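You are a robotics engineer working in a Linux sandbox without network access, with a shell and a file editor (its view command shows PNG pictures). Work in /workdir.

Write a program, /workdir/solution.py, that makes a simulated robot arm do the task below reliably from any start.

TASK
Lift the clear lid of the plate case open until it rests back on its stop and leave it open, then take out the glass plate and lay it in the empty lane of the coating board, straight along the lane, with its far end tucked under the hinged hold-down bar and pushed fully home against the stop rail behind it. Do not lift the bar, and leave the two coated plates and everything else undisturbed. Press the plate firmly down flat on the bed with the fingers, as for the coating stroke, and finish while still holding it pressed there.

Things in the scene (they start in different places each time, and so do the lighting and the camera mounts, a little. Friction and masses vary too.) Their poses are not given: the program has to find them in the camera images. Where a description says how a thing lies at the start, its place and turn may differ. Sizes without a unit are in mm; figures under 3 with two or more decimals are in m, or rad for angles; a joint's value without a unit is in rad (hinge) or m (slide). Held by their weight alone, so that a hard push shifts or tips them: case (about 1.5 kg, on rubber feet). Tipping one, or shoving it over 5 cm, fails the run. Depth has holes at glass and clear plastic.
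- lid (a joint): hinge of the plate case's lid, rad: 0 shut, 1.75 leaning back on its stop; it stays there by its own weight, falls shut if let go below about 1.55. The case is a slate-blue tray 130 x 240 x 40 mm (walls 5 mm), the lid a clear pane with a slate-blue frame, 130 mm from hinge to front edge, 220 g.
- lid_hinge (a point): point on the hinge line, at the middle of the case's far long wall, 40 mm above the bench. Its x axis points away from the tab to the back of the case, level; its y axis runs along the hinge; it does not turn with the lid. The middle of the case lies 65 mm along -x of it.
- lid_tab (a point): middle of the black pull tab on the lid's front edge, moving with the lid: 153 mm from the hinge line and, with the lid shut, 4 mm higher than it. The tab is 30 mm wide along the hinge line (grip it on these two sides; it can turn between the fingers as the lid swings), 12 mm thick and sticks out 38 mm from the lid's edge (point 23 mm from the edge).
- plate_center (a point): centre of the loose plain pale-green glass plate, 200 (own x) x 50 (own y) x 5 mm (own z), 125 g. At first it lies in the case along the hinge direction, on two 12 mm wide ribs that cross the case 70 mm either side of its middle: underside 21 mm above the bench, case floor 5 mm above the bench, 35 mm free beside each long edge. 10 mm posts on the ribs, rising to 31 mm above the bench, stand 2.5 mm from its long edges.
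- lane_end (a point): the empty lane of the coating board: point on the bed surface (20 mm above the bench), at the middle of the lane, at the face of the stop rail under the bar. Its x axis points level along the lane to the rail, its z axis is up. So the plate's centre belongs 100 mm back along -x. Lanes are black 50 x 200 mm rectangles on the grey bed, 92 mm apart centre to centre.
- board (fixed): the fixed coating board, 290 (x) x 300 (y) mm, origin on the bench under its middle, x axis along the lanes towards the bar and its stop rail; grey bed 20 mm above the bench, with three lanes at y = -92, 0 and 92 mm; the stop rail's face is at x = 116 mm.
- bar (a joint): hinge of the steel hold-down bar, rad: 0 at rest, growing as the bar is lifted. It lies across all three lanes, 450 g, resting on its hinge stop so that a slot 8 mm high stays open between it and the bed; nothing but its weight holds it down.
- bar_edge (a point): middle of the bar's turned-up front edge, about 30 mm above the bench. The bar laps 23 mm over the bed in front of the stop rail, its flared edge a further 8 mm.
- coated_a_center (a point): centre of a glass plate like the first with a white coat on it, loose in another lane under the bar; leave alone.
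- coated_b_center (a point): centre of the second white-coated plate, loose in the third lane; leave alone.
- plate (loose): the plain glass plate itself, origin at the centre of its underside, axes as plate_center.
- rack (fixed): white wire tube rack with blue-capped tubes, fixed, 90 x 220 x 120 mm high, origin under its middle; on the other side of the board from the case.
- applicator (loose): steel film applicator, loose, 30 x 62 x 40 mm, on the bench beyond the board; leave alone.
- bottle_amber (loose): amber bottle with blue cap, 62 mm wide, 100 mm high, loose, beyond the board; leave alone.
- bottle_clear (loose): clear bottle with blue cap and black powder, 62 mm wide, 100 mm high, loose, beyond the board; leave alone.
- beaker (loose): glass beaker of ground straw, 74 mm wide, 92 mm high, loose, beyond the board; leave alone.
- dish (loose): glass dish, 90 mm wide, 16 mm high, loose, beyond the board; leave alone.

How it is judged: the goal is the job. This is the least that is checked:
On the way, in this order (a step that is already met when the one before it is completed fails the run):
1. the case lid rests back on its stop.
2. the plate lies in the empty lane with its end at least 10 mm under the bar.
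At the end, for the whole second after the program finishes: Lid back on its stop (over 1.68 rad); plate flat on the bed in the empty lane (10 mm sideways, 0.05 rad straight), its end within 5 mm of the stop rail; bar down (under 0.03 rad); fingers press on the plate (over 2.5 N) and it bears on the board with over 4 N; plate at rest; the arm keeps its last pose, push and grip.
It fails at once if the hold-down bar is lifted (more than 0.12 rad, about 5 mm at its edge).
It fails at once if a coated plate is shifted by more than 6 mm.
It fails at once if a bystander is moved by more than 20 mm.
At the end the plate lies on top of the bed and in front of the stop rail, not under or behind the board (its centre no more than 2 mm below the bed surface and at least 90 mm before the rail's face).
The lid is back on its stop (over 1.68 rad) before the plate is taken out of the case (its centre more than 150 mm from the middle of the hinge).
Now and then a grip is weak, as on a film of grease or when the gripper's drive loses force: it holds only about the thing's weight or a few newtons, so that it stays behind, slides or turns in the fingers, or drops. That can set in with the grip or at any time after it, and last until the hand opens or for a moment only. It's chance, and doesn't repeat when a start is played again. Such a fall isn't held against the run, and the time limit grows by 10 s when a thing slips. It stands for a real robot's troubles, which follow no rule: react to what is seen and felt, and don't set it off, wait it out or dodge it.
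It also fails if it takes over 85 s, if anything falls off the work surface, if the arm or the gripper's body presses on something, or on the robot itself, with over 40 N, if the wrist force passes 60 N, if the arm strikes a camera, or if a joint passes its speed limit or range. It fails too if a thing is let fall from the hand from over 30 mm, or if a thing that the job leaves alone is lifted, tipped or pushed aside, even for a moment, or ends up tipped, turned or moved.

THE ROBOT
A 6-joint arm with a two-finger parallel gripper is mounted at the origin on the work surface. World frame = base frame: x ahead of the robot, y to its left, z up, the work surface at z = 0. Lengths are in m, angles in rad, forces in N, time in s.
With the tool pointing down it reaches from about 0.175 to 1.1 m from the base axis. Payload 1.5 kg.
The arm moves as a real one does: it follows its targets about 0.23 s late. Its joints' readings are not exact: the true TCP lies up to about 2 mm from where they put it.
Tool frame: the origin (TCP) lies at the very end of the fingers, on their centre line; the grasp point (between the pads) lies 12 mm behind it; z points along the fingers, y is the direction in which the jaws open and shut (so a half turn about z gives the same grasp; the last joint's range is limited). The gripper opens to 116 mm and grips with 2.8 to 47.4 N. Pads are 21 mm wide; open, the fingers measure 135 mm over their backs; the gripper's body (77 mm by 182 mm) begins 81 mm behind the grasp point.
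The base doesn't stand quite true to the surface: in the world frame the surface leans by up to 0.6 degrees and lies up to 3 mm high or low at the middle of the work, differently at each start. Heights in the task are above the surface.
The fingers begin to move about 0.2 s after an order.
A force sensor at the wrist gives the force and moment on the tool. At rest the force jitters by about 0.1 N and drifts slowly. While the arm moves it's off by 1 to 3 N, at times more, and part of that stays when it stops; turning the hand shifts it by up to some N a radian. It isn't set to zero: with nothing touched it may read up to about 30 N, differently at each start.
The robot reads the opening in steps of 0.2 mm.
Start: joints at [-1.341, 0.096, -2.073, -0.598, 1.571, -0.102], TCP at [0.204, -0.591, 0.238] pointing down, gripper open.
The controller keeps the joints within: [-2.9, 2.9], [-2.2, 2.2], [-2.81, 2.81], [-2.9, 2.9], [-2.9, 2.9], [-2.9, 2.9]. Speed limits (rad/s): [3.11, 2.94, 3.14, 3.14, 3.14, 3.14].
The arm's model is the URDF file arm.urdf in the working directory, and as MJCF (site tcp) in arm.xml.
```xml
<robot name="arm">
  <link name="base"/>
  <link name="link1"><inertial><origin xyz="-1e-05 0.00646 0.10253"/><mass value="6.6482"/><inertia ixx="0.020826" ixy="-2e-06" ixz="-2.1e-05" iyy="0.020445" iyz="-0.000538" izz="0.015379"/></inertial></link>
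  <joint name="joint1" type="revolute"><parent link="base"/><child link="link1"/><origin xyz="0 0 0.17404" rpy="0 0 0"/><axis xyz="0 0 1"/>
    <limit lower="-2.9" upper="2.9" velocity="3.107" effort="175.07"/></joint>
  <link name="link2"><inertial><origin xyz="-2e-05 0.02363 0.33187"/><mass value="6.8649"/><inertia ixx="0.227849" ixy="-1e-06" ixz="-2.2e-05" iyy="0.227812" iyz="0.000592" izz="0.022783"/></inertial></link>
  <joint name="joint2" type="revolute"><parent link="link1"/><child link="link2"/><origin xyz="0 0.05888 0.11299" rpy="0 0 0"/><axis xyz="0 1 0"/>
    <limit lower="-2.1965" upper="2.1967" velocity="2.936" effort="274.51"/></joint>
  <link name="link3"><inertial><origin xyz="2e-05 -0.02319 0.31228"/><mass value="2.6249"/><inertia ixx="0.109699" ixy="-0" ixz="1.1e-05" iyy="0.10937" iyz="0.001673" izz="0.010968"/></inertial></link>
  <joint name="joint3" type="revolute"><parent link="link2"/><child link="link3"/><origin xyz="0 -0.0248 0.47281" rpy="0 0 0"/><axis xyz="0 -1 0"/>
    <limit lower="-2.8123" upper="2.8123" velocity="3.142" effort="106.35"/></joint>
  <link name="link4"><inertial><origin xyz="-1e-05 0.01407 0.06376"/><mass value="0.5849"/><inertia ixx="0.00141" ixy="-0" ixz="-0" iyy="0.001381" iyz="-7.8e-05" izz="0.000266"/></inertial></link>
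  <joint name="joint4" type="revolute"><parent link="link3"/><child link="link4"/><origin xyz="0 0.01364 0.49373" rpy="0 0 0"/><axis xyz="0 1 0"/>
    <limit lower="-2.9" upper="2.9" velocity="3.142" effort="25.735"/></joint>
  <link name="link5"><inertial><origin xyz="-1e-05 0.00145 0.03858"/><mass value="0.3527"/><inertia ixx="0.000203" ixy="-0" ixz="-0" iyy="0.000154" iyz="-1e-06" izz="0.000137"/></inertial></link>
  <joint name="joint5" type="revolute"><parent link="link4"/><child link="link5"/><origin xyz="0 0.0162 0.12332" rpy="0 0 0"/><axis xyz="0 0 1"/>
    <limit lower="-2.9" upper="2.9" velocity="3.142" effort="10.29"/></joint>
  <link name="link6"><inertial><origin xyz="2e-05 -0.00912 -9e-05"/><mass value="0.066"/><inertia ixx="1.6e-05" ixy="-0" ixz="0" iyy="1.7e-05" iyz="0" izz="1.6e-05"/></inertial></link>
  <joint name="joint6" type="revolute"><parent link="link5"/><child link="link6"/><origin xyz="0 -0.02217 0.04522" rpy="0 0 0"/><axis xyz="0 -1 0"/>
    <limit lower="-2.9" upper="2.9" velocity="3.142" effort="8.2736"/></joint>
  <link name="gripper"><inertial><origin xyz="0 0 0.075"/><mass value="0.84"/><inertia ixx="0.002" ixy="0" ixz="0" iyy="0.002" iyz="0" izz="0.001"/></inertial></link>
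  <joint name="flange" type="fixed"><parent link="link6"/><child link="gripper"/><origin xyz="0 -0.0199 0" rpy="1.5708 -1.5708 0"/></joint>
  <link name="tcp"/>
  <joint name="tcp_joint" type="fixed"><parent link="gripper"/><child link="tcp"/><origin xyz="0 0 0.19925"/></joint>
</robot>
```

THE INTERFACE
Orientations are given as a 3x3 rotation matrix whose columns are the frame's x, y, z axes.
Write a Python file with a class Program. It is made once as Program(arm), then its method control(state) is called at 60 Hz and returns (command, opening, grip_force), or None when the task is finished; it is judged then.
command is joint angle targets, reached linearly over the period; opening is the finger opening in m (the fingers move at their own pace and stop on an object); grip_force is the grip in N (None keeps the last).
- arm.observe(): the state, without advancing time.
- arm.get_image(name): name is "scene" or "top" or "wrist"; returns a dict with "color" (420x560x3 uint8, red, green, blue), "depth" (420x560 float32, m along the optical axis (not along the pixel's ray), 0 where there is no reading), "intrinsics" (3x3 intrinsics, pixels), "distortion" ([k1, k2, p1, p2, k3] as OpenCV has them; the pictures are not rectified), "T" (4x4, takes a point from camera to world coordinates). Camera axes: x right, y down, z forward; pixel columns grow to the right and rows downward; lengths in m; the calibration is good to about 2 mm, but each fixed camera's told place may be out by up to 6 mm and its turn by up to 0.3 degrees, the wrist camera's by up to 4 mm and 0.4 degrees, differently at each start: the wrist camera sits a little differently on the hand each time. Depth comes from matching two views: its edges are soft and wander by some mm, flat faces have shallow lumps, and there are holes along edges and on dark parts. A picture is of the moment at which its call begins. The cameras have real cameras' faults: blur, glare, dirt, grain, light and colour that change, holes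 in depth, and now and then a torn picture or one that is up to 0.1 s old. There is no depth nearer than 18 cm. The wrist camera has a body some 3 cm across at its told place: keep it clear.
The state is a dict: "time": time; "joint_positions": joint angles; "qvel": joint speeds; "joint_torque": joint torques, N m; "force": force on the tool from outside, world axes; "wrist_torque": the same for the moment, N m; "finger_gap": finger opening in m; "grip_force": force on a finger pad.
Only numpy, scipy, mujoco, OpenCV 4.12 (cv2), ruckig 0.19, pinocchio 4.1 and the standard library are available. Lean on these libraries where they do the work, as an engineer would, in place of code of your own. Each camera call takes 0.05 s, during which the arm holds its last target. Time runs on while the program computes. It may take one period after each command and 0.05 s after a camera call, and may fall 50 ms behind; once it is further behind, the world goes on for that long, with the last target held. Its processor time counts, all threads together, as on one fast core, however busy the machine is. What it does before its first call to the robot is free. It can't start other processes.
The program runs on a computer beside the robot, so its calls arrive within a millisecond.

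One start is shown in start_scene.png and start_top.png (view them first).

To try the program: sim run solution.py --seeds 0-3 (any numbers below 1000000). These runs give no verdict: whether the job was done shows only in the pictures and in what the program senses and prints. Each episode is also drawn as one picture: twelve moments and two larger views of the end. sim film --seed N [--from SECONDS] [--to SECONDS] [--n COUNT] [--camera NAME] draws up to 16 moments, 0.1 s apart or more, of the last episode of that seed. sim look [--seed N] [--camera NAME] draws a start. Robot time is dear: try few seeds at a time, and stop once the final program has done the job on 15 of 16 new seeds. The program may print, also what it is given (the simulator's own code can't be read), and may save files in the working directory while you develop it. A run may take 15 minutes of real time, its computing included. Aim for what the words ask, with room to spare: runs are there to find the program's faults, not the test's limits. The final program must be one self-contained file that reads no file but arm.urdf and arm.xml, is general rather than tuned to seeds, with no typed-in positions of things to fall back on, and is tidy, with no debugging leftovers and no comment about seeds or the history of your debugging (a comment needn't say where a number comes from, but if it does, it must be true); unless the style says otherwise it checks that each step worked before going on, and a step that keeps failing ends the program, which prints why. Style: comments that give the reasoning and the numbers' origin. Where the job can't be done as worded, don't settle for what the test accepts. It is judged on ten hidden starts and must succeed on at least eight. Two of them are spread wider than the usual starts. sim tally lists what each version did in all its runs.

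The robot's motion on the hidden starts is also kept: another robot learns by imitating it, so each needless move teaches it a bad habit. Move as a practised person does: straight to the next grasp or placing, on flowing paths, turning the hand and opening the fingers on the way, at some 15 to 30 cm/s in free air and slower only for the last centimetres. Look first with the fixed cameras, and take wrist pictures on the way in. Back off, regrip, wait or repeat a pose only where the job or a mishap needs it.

```bash
cd /workdir; ls -la; cat arm.xml; sim --help; nproc
```

View /workdir/start_scene.png

View /workdir/start_top.png

```text
total 764
drwxr-xr-x  3 agent agent   4096 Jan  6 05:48 .
drwxr-xr-x 23 root  root    4096 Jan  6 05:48 ..
-rw-r--r--  1 agent agent   3054 Jan  1  1970 arm.urdf
-rw-r--r--  1 agent agent   2090 Jan  1  1970 arm.xml
drwxr-xr-x  2 agent agent   4096 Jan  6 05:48 pics
-rw-r--r--  1 agent agent 487881 Jan  1  1970 start_scene.png
-rw-r--r--  1 agent agent 266284 Jan  1  1970 start_top.png
<mujoco model="arm">
  <compiler angle="radian" eulerseq="XYZ"/>
  <worldbody>
    <body name="link1" pos="0 0 0.17404" euler="0 0 0">
      <joint name="joint1" axis="0 0 1" range="-2.9 2.9" armature="6.71"/>
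      <inertial pos="-1e-05 0.00646 0.10253" mass="6.6482" fullinertia="0.020826 0.020445 0.015379 -2e-06 -2.1e-05 -0.000538"/>
      <body name="link2" pos="0 0.05888 0.11299" euler="0 0 0">
        <joint name="joint2" axis="0 1 0" range="-2.1965 2.1967" armature="11.4"/>
        <inertial pos="-2e-05 0.02363 0.33187" mass="6.8649" fullinertia="0.227849 0.227812 0.022783 -1e-06 -2.2e-05 0.000592"/>
        <body name="link3" pos="0 -0.0248 0.47281" euler="0 0 0">
          <joint name="joint3" axis="0 -1 0" range="-2.8123 2.8123" armature="3.74"/>
          <inertial pos="2e-05 -0.02319 0.31228" mass="2.6249" fullinertia="0.109699 0.10937 0.010968 -0 1.1e-05 0.001673"/>
          <body name="link4" pos="0 0.01364 0.49373" euler="0 0 0">
            <joint name="joint4" axis="0 1 0" range="-2.9 2.9" armature="0.238"/>
            <inertial pos="-1e-05 0.01407 0.06376" mass="0.5849" fullinertia="0.00141 0.001381 0.000266 -0 -0 -7.8e-05"/>
            <body name="link5" pos="0 0.0162 0.12332" euler="0 0 0">
              <joint name="joint5" axis="0 0 1" range="-2.9 2.9" armature="0.034"/>
              <inertial pos="-1e-05 0.00145 0.03858" mass="0.3527" fullinertia="0.000203 0.000154 0.000137 -0 -0 -1e-06"/>
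              <body name="link6" pos="0 -0.02217 0.04522" euler="0 0 0">
                <joint name="joint6" axis="0 -1 0" range="-2.9 2.9" armature="0.0198"/>
                <inertial pos="2e-05 -0.00912 -9e-05" mass="0.066" fullinertia="1.6e-05 1.7e-05 1.6e-05 -0 0 0"/>
                <body name="gripper" pos="0 -0.0199 0" euler="1.5708 -1.5708 0">
                  <inertial pos="0 0 0.075" mass="0.84" diaginertia="0.002 0.002 0.001"/>
                  <site name="tcp" pos="0 0 0.19925"/>
                </body>
              </body>
            </body>
          </body>
        </body>
      </body>
    </body>
  </worldbody>
</mujoco>usage: sim [-h] {run,look,film,tally} ...

positional arguments:
  {run,look,film,tally}

options:
  -h, --help            show this help message and exit
4
```

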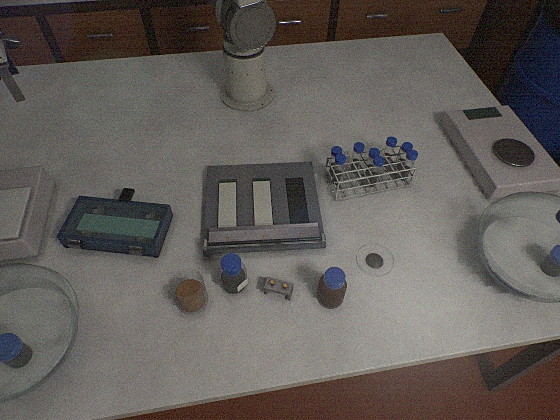

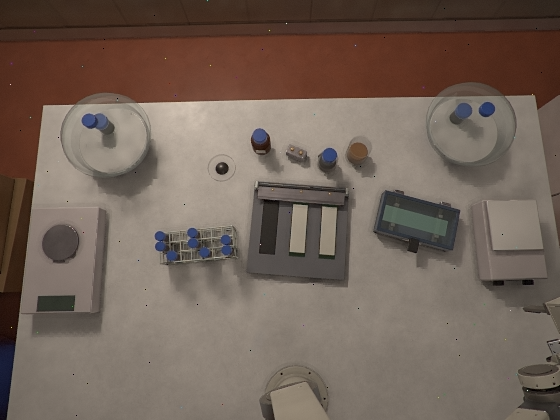

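```bash
cd /workdir; for c in run look film tally; do sim $c --help; done; ls pics; python3 -c "import cv2,sys;print(cv2.__version__,sys.version)"; python3 -c "import matplotlib; print('mpl')"; sim tally
```

```text
usage: sim run [-h] [--seeds SEEDS] [--film] program

positional arguments:
  program

options:
  -h, --help     show this help message and exit
  --seeds SEEDS
  --film
usage: sim look [-h] [--seed SEED] [--camera CAMERA]

options:
  -h, --help       show this help message and exit
  --seed SEED
  --camera CAMERA
usage: sim film [-h] [--seed SEED] [--from START] [--to STOP] [--n N]
                [--camera CAMERA]

options:
  -h, --help       show this help message and exit
  --seed SEED
  --from START
  --to STOP
  --n N
  --camera CAMERA
usage: sim tally [-h] [program]

positional arguments:
  program

options:
  -h, --help  show this help message and exit
4.12.0 3.13.15 (main, Aug  5 2026, 12:25:43) [GCC 15.3.0]
no runs yet
Traceback (most recent call last):
  File "<string>", line 1, in <module>
    import matplotlib; print('mpl')
    ^^^^^^^^^^^^^^^^^
ModuleNotFoundError: No module named 'matplotlib'
```

```bash
cd /workdir; mkdir -p data; cat > grab.py <<'E'
import numpy as np, pickle, os, time
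class Program:
    def __init__(s, arm):
        s.arm=arm
        d={n:[arm.get_image(n) for _ in range(2)] for n in ("top","scene","wrist")}
        d['state']=arm.observe()
        k=len(os.listdir('/workdir/data'))
        fn='/workdir/data/g_%d_%d.pkl'%(time.time()*1000,os.getpid())
        pickle.dump(d,open(fn,'wb'))
        print(fn,d['state'])
        for n in ("top","scene","wrist"):
            i=d[n][0]; print(n,i['intrinsics'],i['distortion'],i['T'])
    def control(s,state): return None
E
time sim run grab.py --seeds 0-1; ls data pics
```

```text
seed 0: ran (1.6 s)
  peaks (forces smoothed over 0.04 s; joint_speed as a share of its limit): {'wrist_N': 0.02, 'joint_speed': 0.0}
  printed:
    /workdir/data/g_1799214549507_932.pkl {'time': 0.3, 'joint_positions': array([-1.34149829,  0.09601191, -2.07383242, -0.59747321,  1.57079865,
           -0.10250082]), 'qvel': array([-2.98908703e-04,  4.05789360e-04,  1.65710987e-04, -9.90127965e-04,
           -5.52333300e-04, -4.30274625e-05]), 'joint_torque': array([-5.77754162e-02, -2.03871167e+01,  2.21858212e+01, -2.37589368e+00,
            3.11143175e-04,  7.80386446e-04]), 'force': array([  4.98009556,   9.71947042, -16.33927969]), 'wrist_torque': array([ 0.33362491, -0.01616071,  0.09199307]), 'grip_force': 0.0, 'finger_gap': 0.116056}
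    top [[377.475        0.         287.94083333]
     [  0.         377.06666667 210.025     ]
     [  0.           0.           1.        ]] [-5.457e-02  6.415e-02  2.800e-04 -1.000e-05 -2.073e-02] [[ 0.02213545 -0.97694732  0.21232984  0.30406529]
     [-0.99975316 -0.02122518  0.00656577 -0.01423028]
     [-0.00190767 -0.21242277 -0.977176    1.19037254]
     [ 0.          0.          0.          1.        ]]
    scene [[400.67416667   0.         279.5       ]
     [  0.         400.67416667 209.5       ]
     [  0.           0.           1.        ]] [0. 0. 0. 0. 0.] [[ 0.19622328  0.76607716 -0.61206389  1.15909301]
     [ 0.98049207 -0.14598592  0.13161843 -0.14289752]
     [ 0.01147717 -0.62595039 -0.77977842  0.84056984]
     [ 0.          0.          0.          1.        ]]
    wrist [[235.48    0.    266.97 ]
     [  0.    251.895 203.69 ]
     [  0.      0.      1.   ]] [0. 0. 0. 0. 0.] [[-9.45550434e-01 -3.12806745e-01 -8.99239512e-02  2.42050493e-01]
     [-3.25475067e-01  9.08236527e-01  2.63006449e-01 -6.64721319e-01]
     [-5.97974133e-04  2.77953866e-01 -9.60594238e-01  4.16470152e-01]
     [ 0.00000000e+00  0.00000000e+00  0.00000000e+00  1.00000000e+00]]
seed 1: ran (1.6 s)
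  peaks (forces smoothed over 0.04 s; joint_speed as a share of its limit): {'wrist_N': 0.04, 'joint_speed': 0.0}
  printed:
    /workdir/data/g_1799214548911_931.pkl {'time': 0.3, 'joint_positions': array([-1.3415054 ,  0.09600919, -2.07383421, -0.5974762 ,  1.57079182,
           -0.10250053]), 'qvel': array([ 5.24067349e-04, -1.35398406e-04, -3.72434231e-04,  1.07790610e-03,
            3.20670028e-04,  7.22808999e-05]), 'joint_torque': array([ 1.65301703e-01, -3.09798925e+01,  1.63783596e+01, -2.36660307e+00,
            5.16607870e-03,  4.67566491e-03]), 'force': array([ 1.31896727, -9.3514043 , -4.17305985]), 'wrist_torque': array([ 0.02879016, -0.00642794,  0.0198203 ]), 'grip_force': 0.0, 'finger_gap': 0.116056}
    top [[377.475        0.         287.94083333]
     [  0.         377.06666667 210.025     ]
     [  0.           0.           1.        ]] [-5.457e-02  6.415e-02  2.800e-04 -1.000e-05 -2.073e-02] [[-1.14474091e-01 -9.70836774e-01  2.10645773e-01  3.12907746e-01]
     [-9.93426223e-01  1.11839492e-01 -2.44185861e-02  1.37118493e-02]
     [ 1.47945048e-04 -2.12056330e-01 -9.77257433e-01  1.17147102e+00]
     [ 0.00000000e+00  0.00000000e+00  0.00000000e+00  1.00000000e+00]]
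    scene [[400.67416667   0.         279.5       ]
     [  0.         400.67416667 209.5       ]
     [  0.           0.           1.        ]] [0. 0. 0. 0. 0.] [[ 0.19418012  0.78455317 -0.58887215  1.15002662]
     [ 0.98087618 -0.16340497  0.10573902 -0.11700976]
     [-0.01326675 -0.59814308 -0.80127951  0.83421889]
     [ 0.          0.          0.          1.        ]]
    wrist [[235.48    0.    266.97 ]
     [  0.    251.895 203.69 ]
     [  0.      0.      1.   ]] [0. 0. 0. 0. 0.] [[-9.45552163e-01 -3.12800416e-01 -8.99277873e-02  2.42048111e-01]
     [-3.25470051e-01  9.08237074e-01  2.63010765e-01 -6.64722135e-01]
     [-5.94126356e-04  2.77959199e-01 -9.60592697e-01  4.16474101e-01]
     [ 0.00000000e+00  0.00000000e+00  0.00000000e+00  1.00000000e+00]]
2 run
data:
g_1799214548911_931.pkl
g_1799214549507_932.pkl

pics:

real	0m9.355s
user	0m0.040s
sys	0m0.000s
```

```bash
cd /workdir; rm data/*; sed -i '/print(n,i/d; s/print(fn,d.*/pass/; /for n in ("top","scene","wrist"):$/d' grab.py; cat > grab.py <<'E'
import numpy as np, pickle
class Program:
    def __init__(s, arm):
        d={n:[arm.get_image(n) for _ in range(2)] for n in ("top","scene","wrist")}
        d['state']=arm.observe()
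        pickle.dump(d,open('/workdir/data/last.pkl','wb'))
    def control(s,state): return None
E
for i in $(seq 0 15); do sim run grab.py --seeds $i >/dev/null; mv data/last.pkl data/s$i.pkl; done; ls data pics
cat > mont.py <<'E'
import pickle,cv2,numpy as np
for cam in ('top','scene'):
    ims=[pickle.load(open(f'data/s{i}.pkl','rb'))[cam][0]['color'][...,::-1] for i in range(16)]
    cv2.imwrite(f'm_{cam}.png',np.vstack([np.hstack(ims[r*4:r*4+4]) for r in range(4)]))
E
python3 mont.py
```

View /workdir/m_top.png

View /workdir/m_scene.png

```text
data:
s0.pkl
s1.pkl
s10.pkl
s11.pkl
s12.pkl
s13.pkl
s14.pkl
s15.pkl
s2.pkl
s3.pkl
s4.pkl
s5.pkl
s6.pkl
s7.pkl
s8.pkl
s9.pkl

pics:
```

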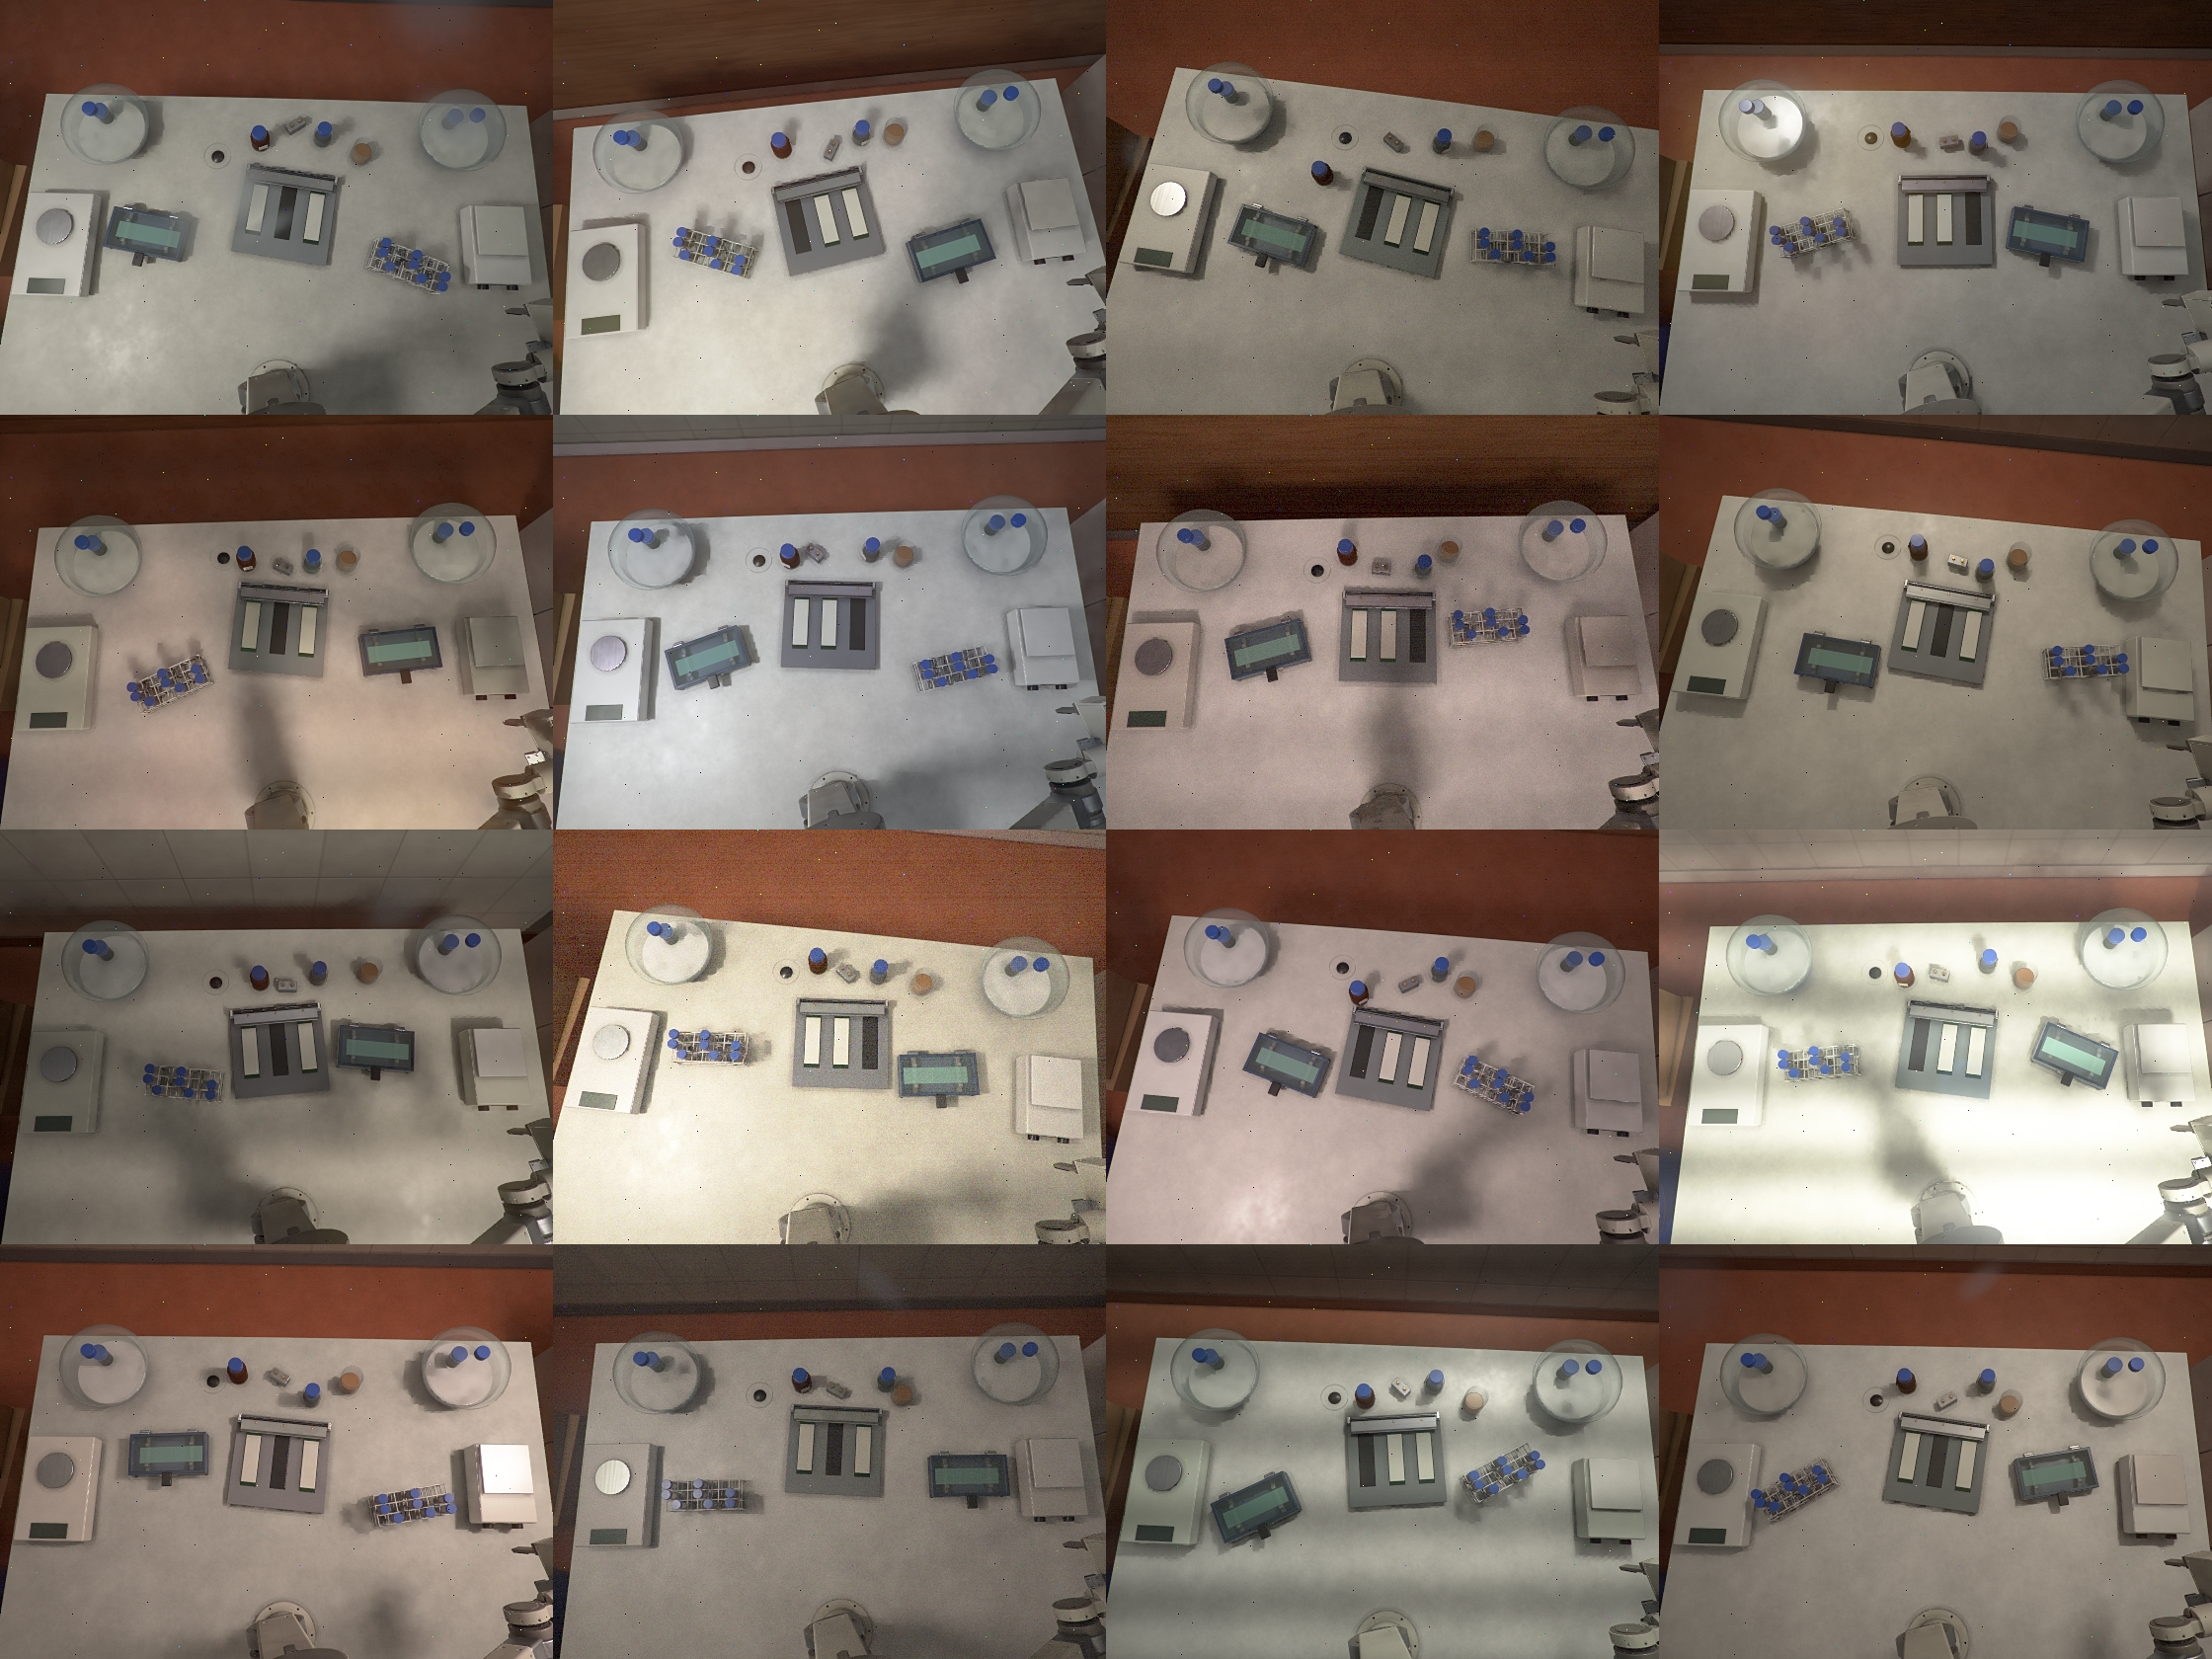

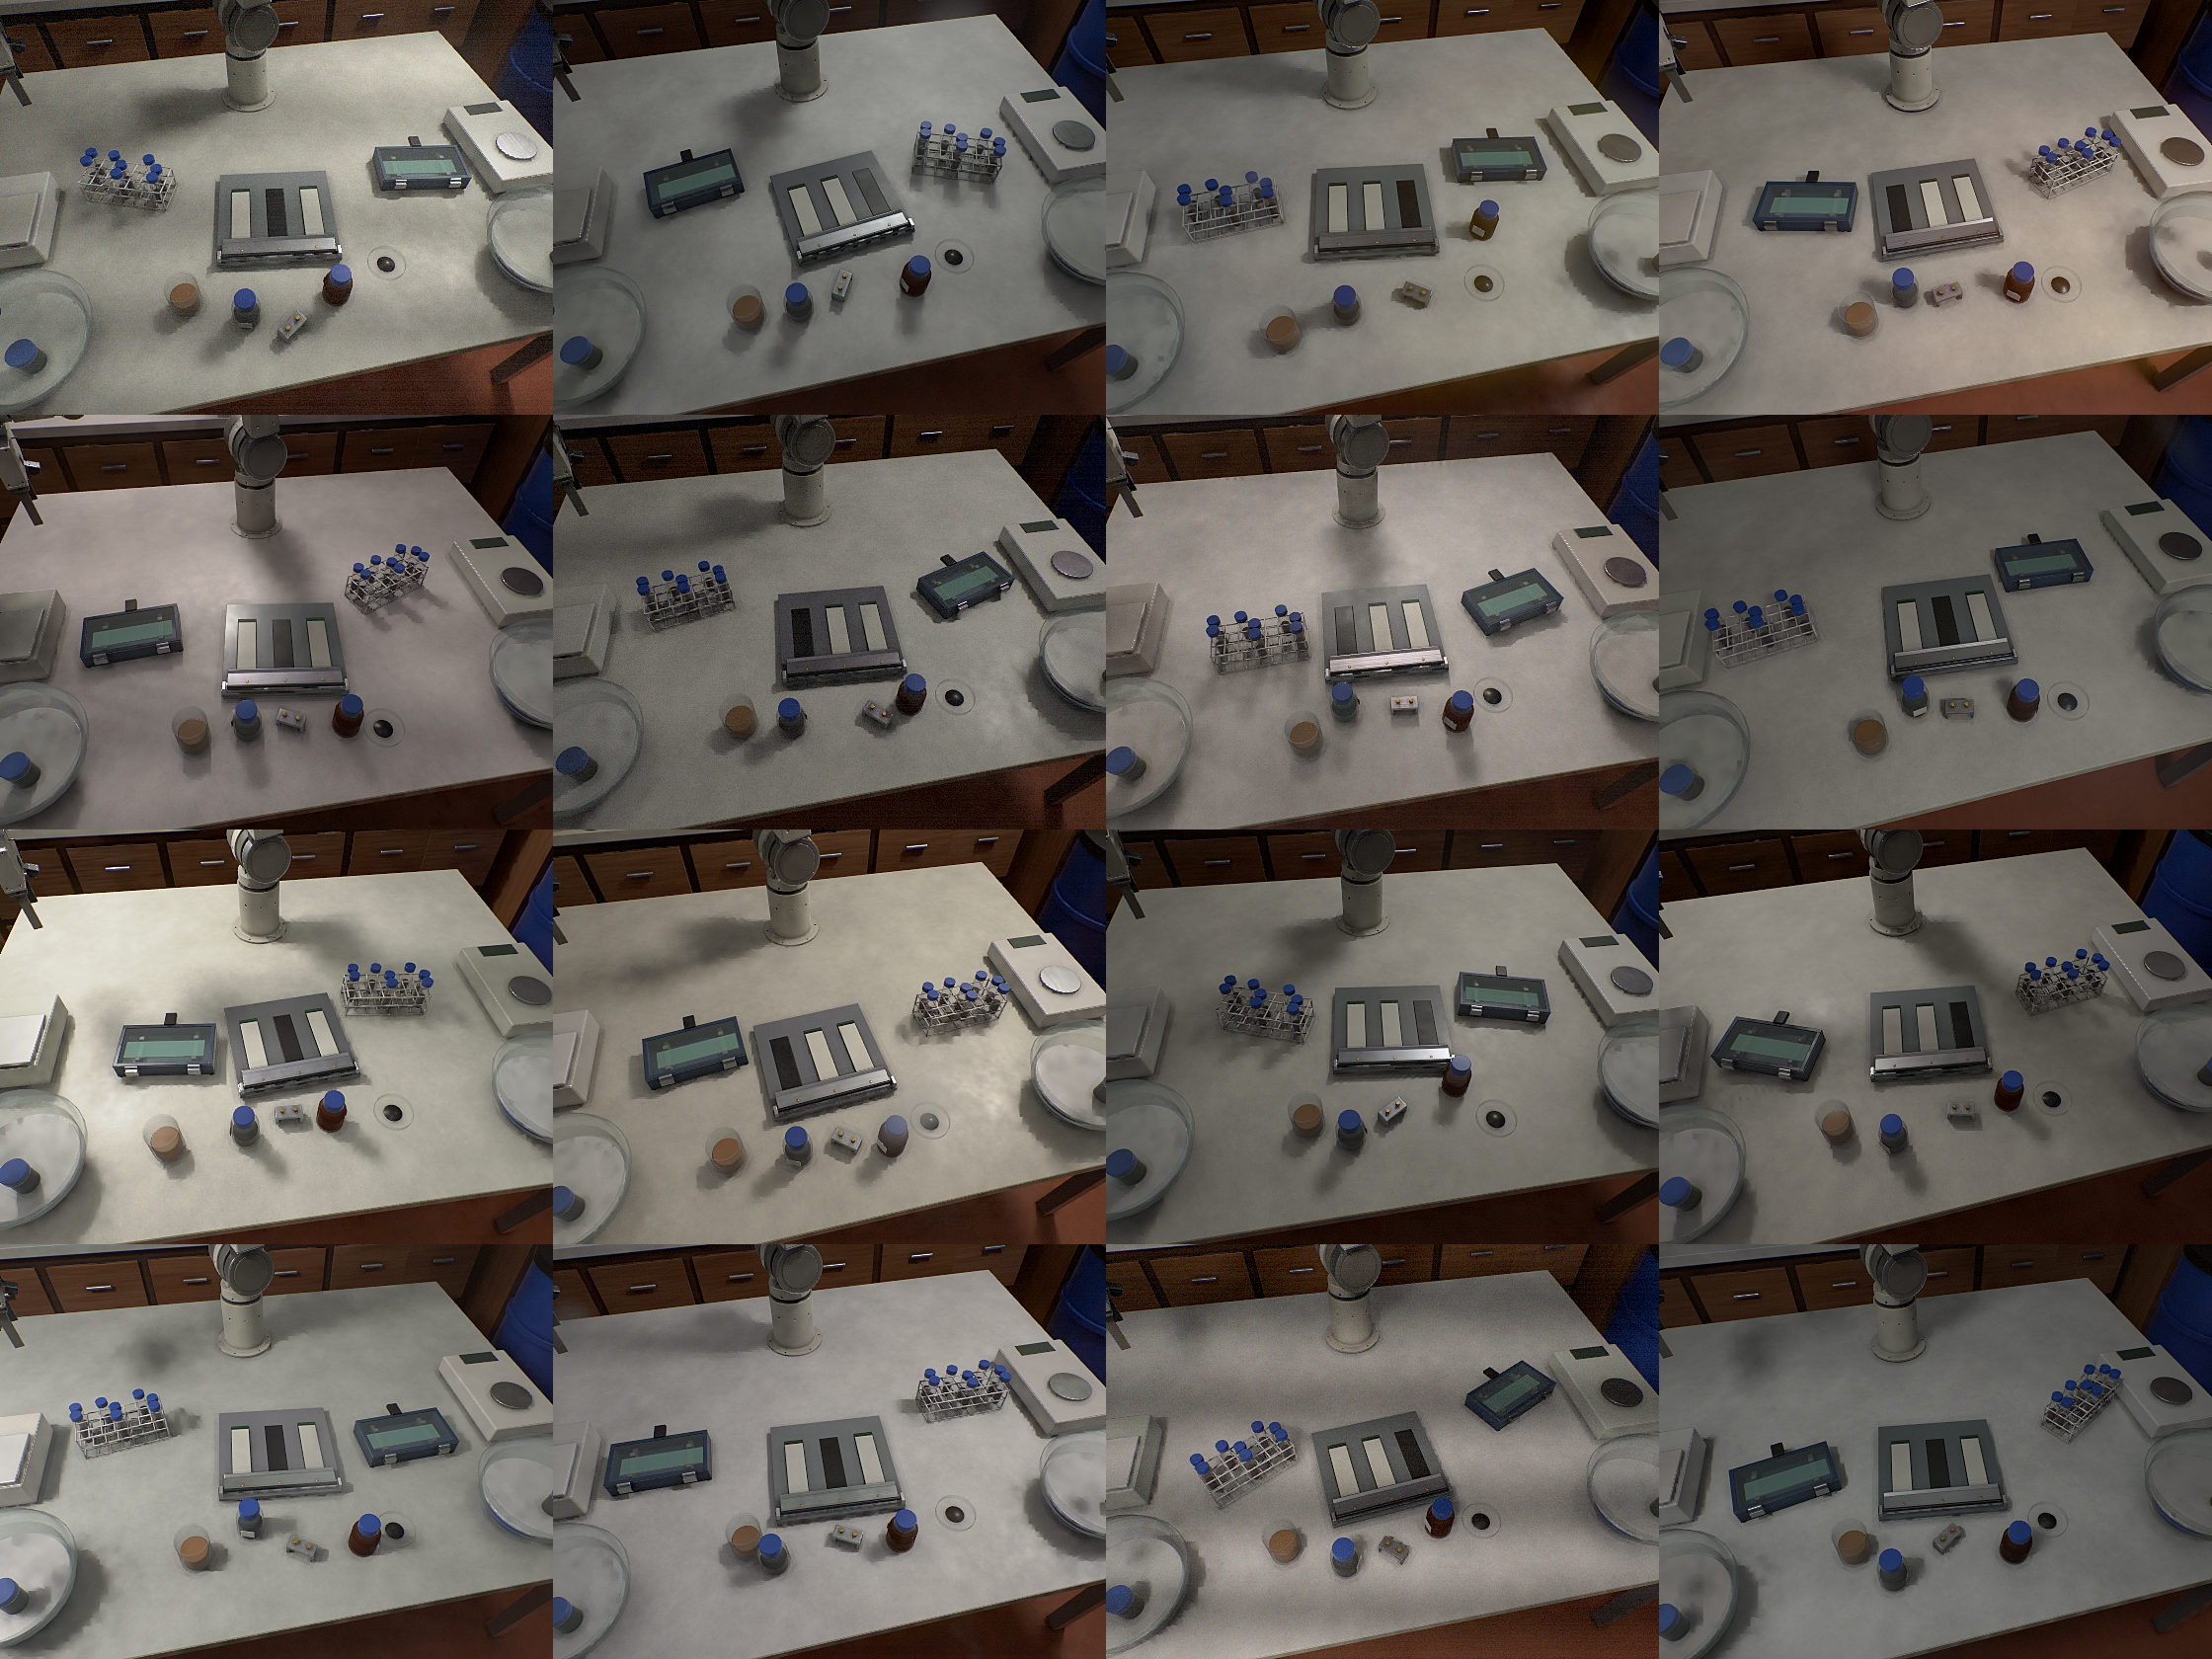

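```bash
cd /workdir; cat > u.py <<'E'
import pickle,cv2,numpy as np
np.set_printoptions(precision=4,suppress=True,linewidth=170)
def load(i): return pickle.load(open(f'data/s{i}.pkl','rb'))
def proj(im,P):
    T=im['T'];c=(P-T[:3,3])@T[:3,:3]
    x=c[...,0]/c[...,2];y=c[...,1]/c[...,2]
    k1,k2,p1,p2,k3=im['distortion'];r=x*x+y*y;f=1+r*(k1+r*(k2+r*k3))
    K=im['intrinsics']
    return np.stack([K[0,0]*(x*f+2*p1*x*y+p2*(r+2*x*x))+K[0,2],K[1,1]*(y*f+p1*(r+2*y*y)+2*p2*x*y)+K[1,2]],-1)
def cloud(im):
    v,u=np.mgrid[:420,:560]
    n=cv2.undistortPoints(np.stack([u,v],-1).reshape(-1,1,2).astype(float),im['intrinsics'],np.array(im['distortion'])).reshape(420,560,2)
    d=im['depth'][...,None]
    return np.concatenate([n*d,d],-1)@im['T'][:3,:3].T+im['T'][:3,3]
def ortho(im,z,x0,x1,y0,y1,res,src=None):
    X,Y=np.meshgrid(np.arange(x1,x0,-res),np.arange(y1,y0,-res),indexing='ij')
    uv=proj(im,np.stack([X,Y,X*0+z],-1)).astype(np.float32)
    return cv2.remap(im['color'][...,::-1] if src is None else src,uv[...,0],uv[...,1],cv2.INTER_CUBIC if src is None else cv2.INTER_NEAREST)
def hmap(im,lo=-0.01,hi=0.06):
    z=cloud(im)[...,2];c=cv2.applyColorMap(np.clip((z-lo)/(hi-lo)*255,0,255).astype(np.uint8),cv2.COLORMAP_TURBO);c[im['depth']==0]=0
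    return c
E
cat > t.py <<'E'
from u import *
d=load(3);rows=[]
for c in ('top','scene'):
    im=d[c][0]
    rows.append(np.hstack([ortho(im,.03,.25,.85,-.55,.45,.001),ortho(im,.03,.25,.85,-.55,.45,.001,hmap(im))]))
im=d['wrist'][0]
w=np.hstack([im['color'][...,::-1],hmap(im,-.01,.3)]);w=np.pad(w,((0,0),(0,rows[0].shape[1]-w.shape[1]),(0,0)))
cv2.imwrite('a.png',np.vstack(rows+[w]))
import mujoco
m=mujoco.MjModel.from_xml_path('arm.xml');dd=mujoco.MjData(m);dd.qpos[:]=d['state']['joint_positions'];mujoco.mj_kinematics(m,dd)
T=np.eye(4);T[:3,:3]=dd.site_xmat[0].reshape(3,3);T[:3,3]=dd.site_xpos[0];print(T,np.linalg.inv(T)@im['T'],sep='\n')
for i in range(16):
  d=load(i)
  o=[]
  for c in('top','scene'):
    im=d[c][0];P=cloud(im)[im['depth']>0];P=P[(abs(P[:,2])<.02)&(P[:,0]>.15)&(P[:,0]<.9)&(abs(P[:,1])<.55)]
    A=np.c_[P[:,0]-.5,P[:,1],np.ones(len(P))];k=np.ones(len(P),bool)
    for _ in range(6):
        s=np.linalg.lstsq(A[k],P[k,2],rcond=None)[0];r=P[:,2]-A@s;k=abs(r)<2.2*r[k].std()
    o+=[*s,r[k].std()]
  print(i,np.array(o)*1000)
E
python3 t.py
```

View /workdir/a.png

```text
[[ 0.3257 -0.9455 -0.0003  0.2035]
 [-0.9455 -0.3257  0.0015 -0.5905]
 [-0.0016 -0.0002 -1.      0.2377]
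 [ 0.      0.      0.      1.    ]]
[[-0.0003 -0.961  -0.2764  0.0825]
 [ 1.     -0.0001 -0.0005 -0.0123]
 [ 0.0004 -0.2764  0.961  -0.1789]
 [ 0.      0.      0.      1.    ]]
0 [-2.3149  4.8094  3.5002  2.4874 -2.7547  9.434   8.5818  1.8746]
1 [-8.5482  3.9215  2.0452  2.4929 -7.2545  1.1438 -4.3328  1.8523]
2 [ 2.0252  8.6762  7.2478  2.4112  0.4355 10.3584 -3.39    1.8255]
3 [ 7.7386 -1.7649  0.7676  2.526  10.5575  1.2512 -3.4163  1.8654]
4 [-7.4264 -0.1596 -4.074   2.6282 -9.2724 -2.6909  7.4435  1.866 ]
5 [-1.179   8.3616 -3.3511  2.5873 -1.8514  5.8815  1.6829  1.9117]
6 [-5.4614 -1.0779  0.928   2.4769 -5.9232  3.0098  5.1861  1.9467]
7 [8.16   7.1008 4.2721 2.5216 1.1037 9.5805 0.6655 1.8393]
8 [-3.7635 -2.7131 -1.1023  2.5888 -0.0823 -5.4218 -3.3167  1.8476]
9 [-6.2467 -4.6906  2.0661  2.544  -7.2709  0.1338  2.4806  1.8922]
10 [-10.4414   8.3117  -0.4694   2.566   -5.4722   6.4011   1.6718   1.849 ]
11 [ 0.2548 -3.0133 -2.9917  2.5974  0.4971 -4.5887 -1.7087  1.9143]
12 [ 8.475  -1.7363  0.085   2.4921  9.1503 -6.8516 -2.5407  1.8216]
13 [-0.8253  5.0393  3.3686  2.5093 -5.5125  0.3425 -4.1554  1.8766]
14 [ 4.7506 -4.3339 -0.6478  2.4463  5.2365  1.8338  0.5355  1.8529]
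15 [ -1.3465   8.9267   1.6084   2.5882   0.8742  11.1301 -10.2992   1.8055]
```

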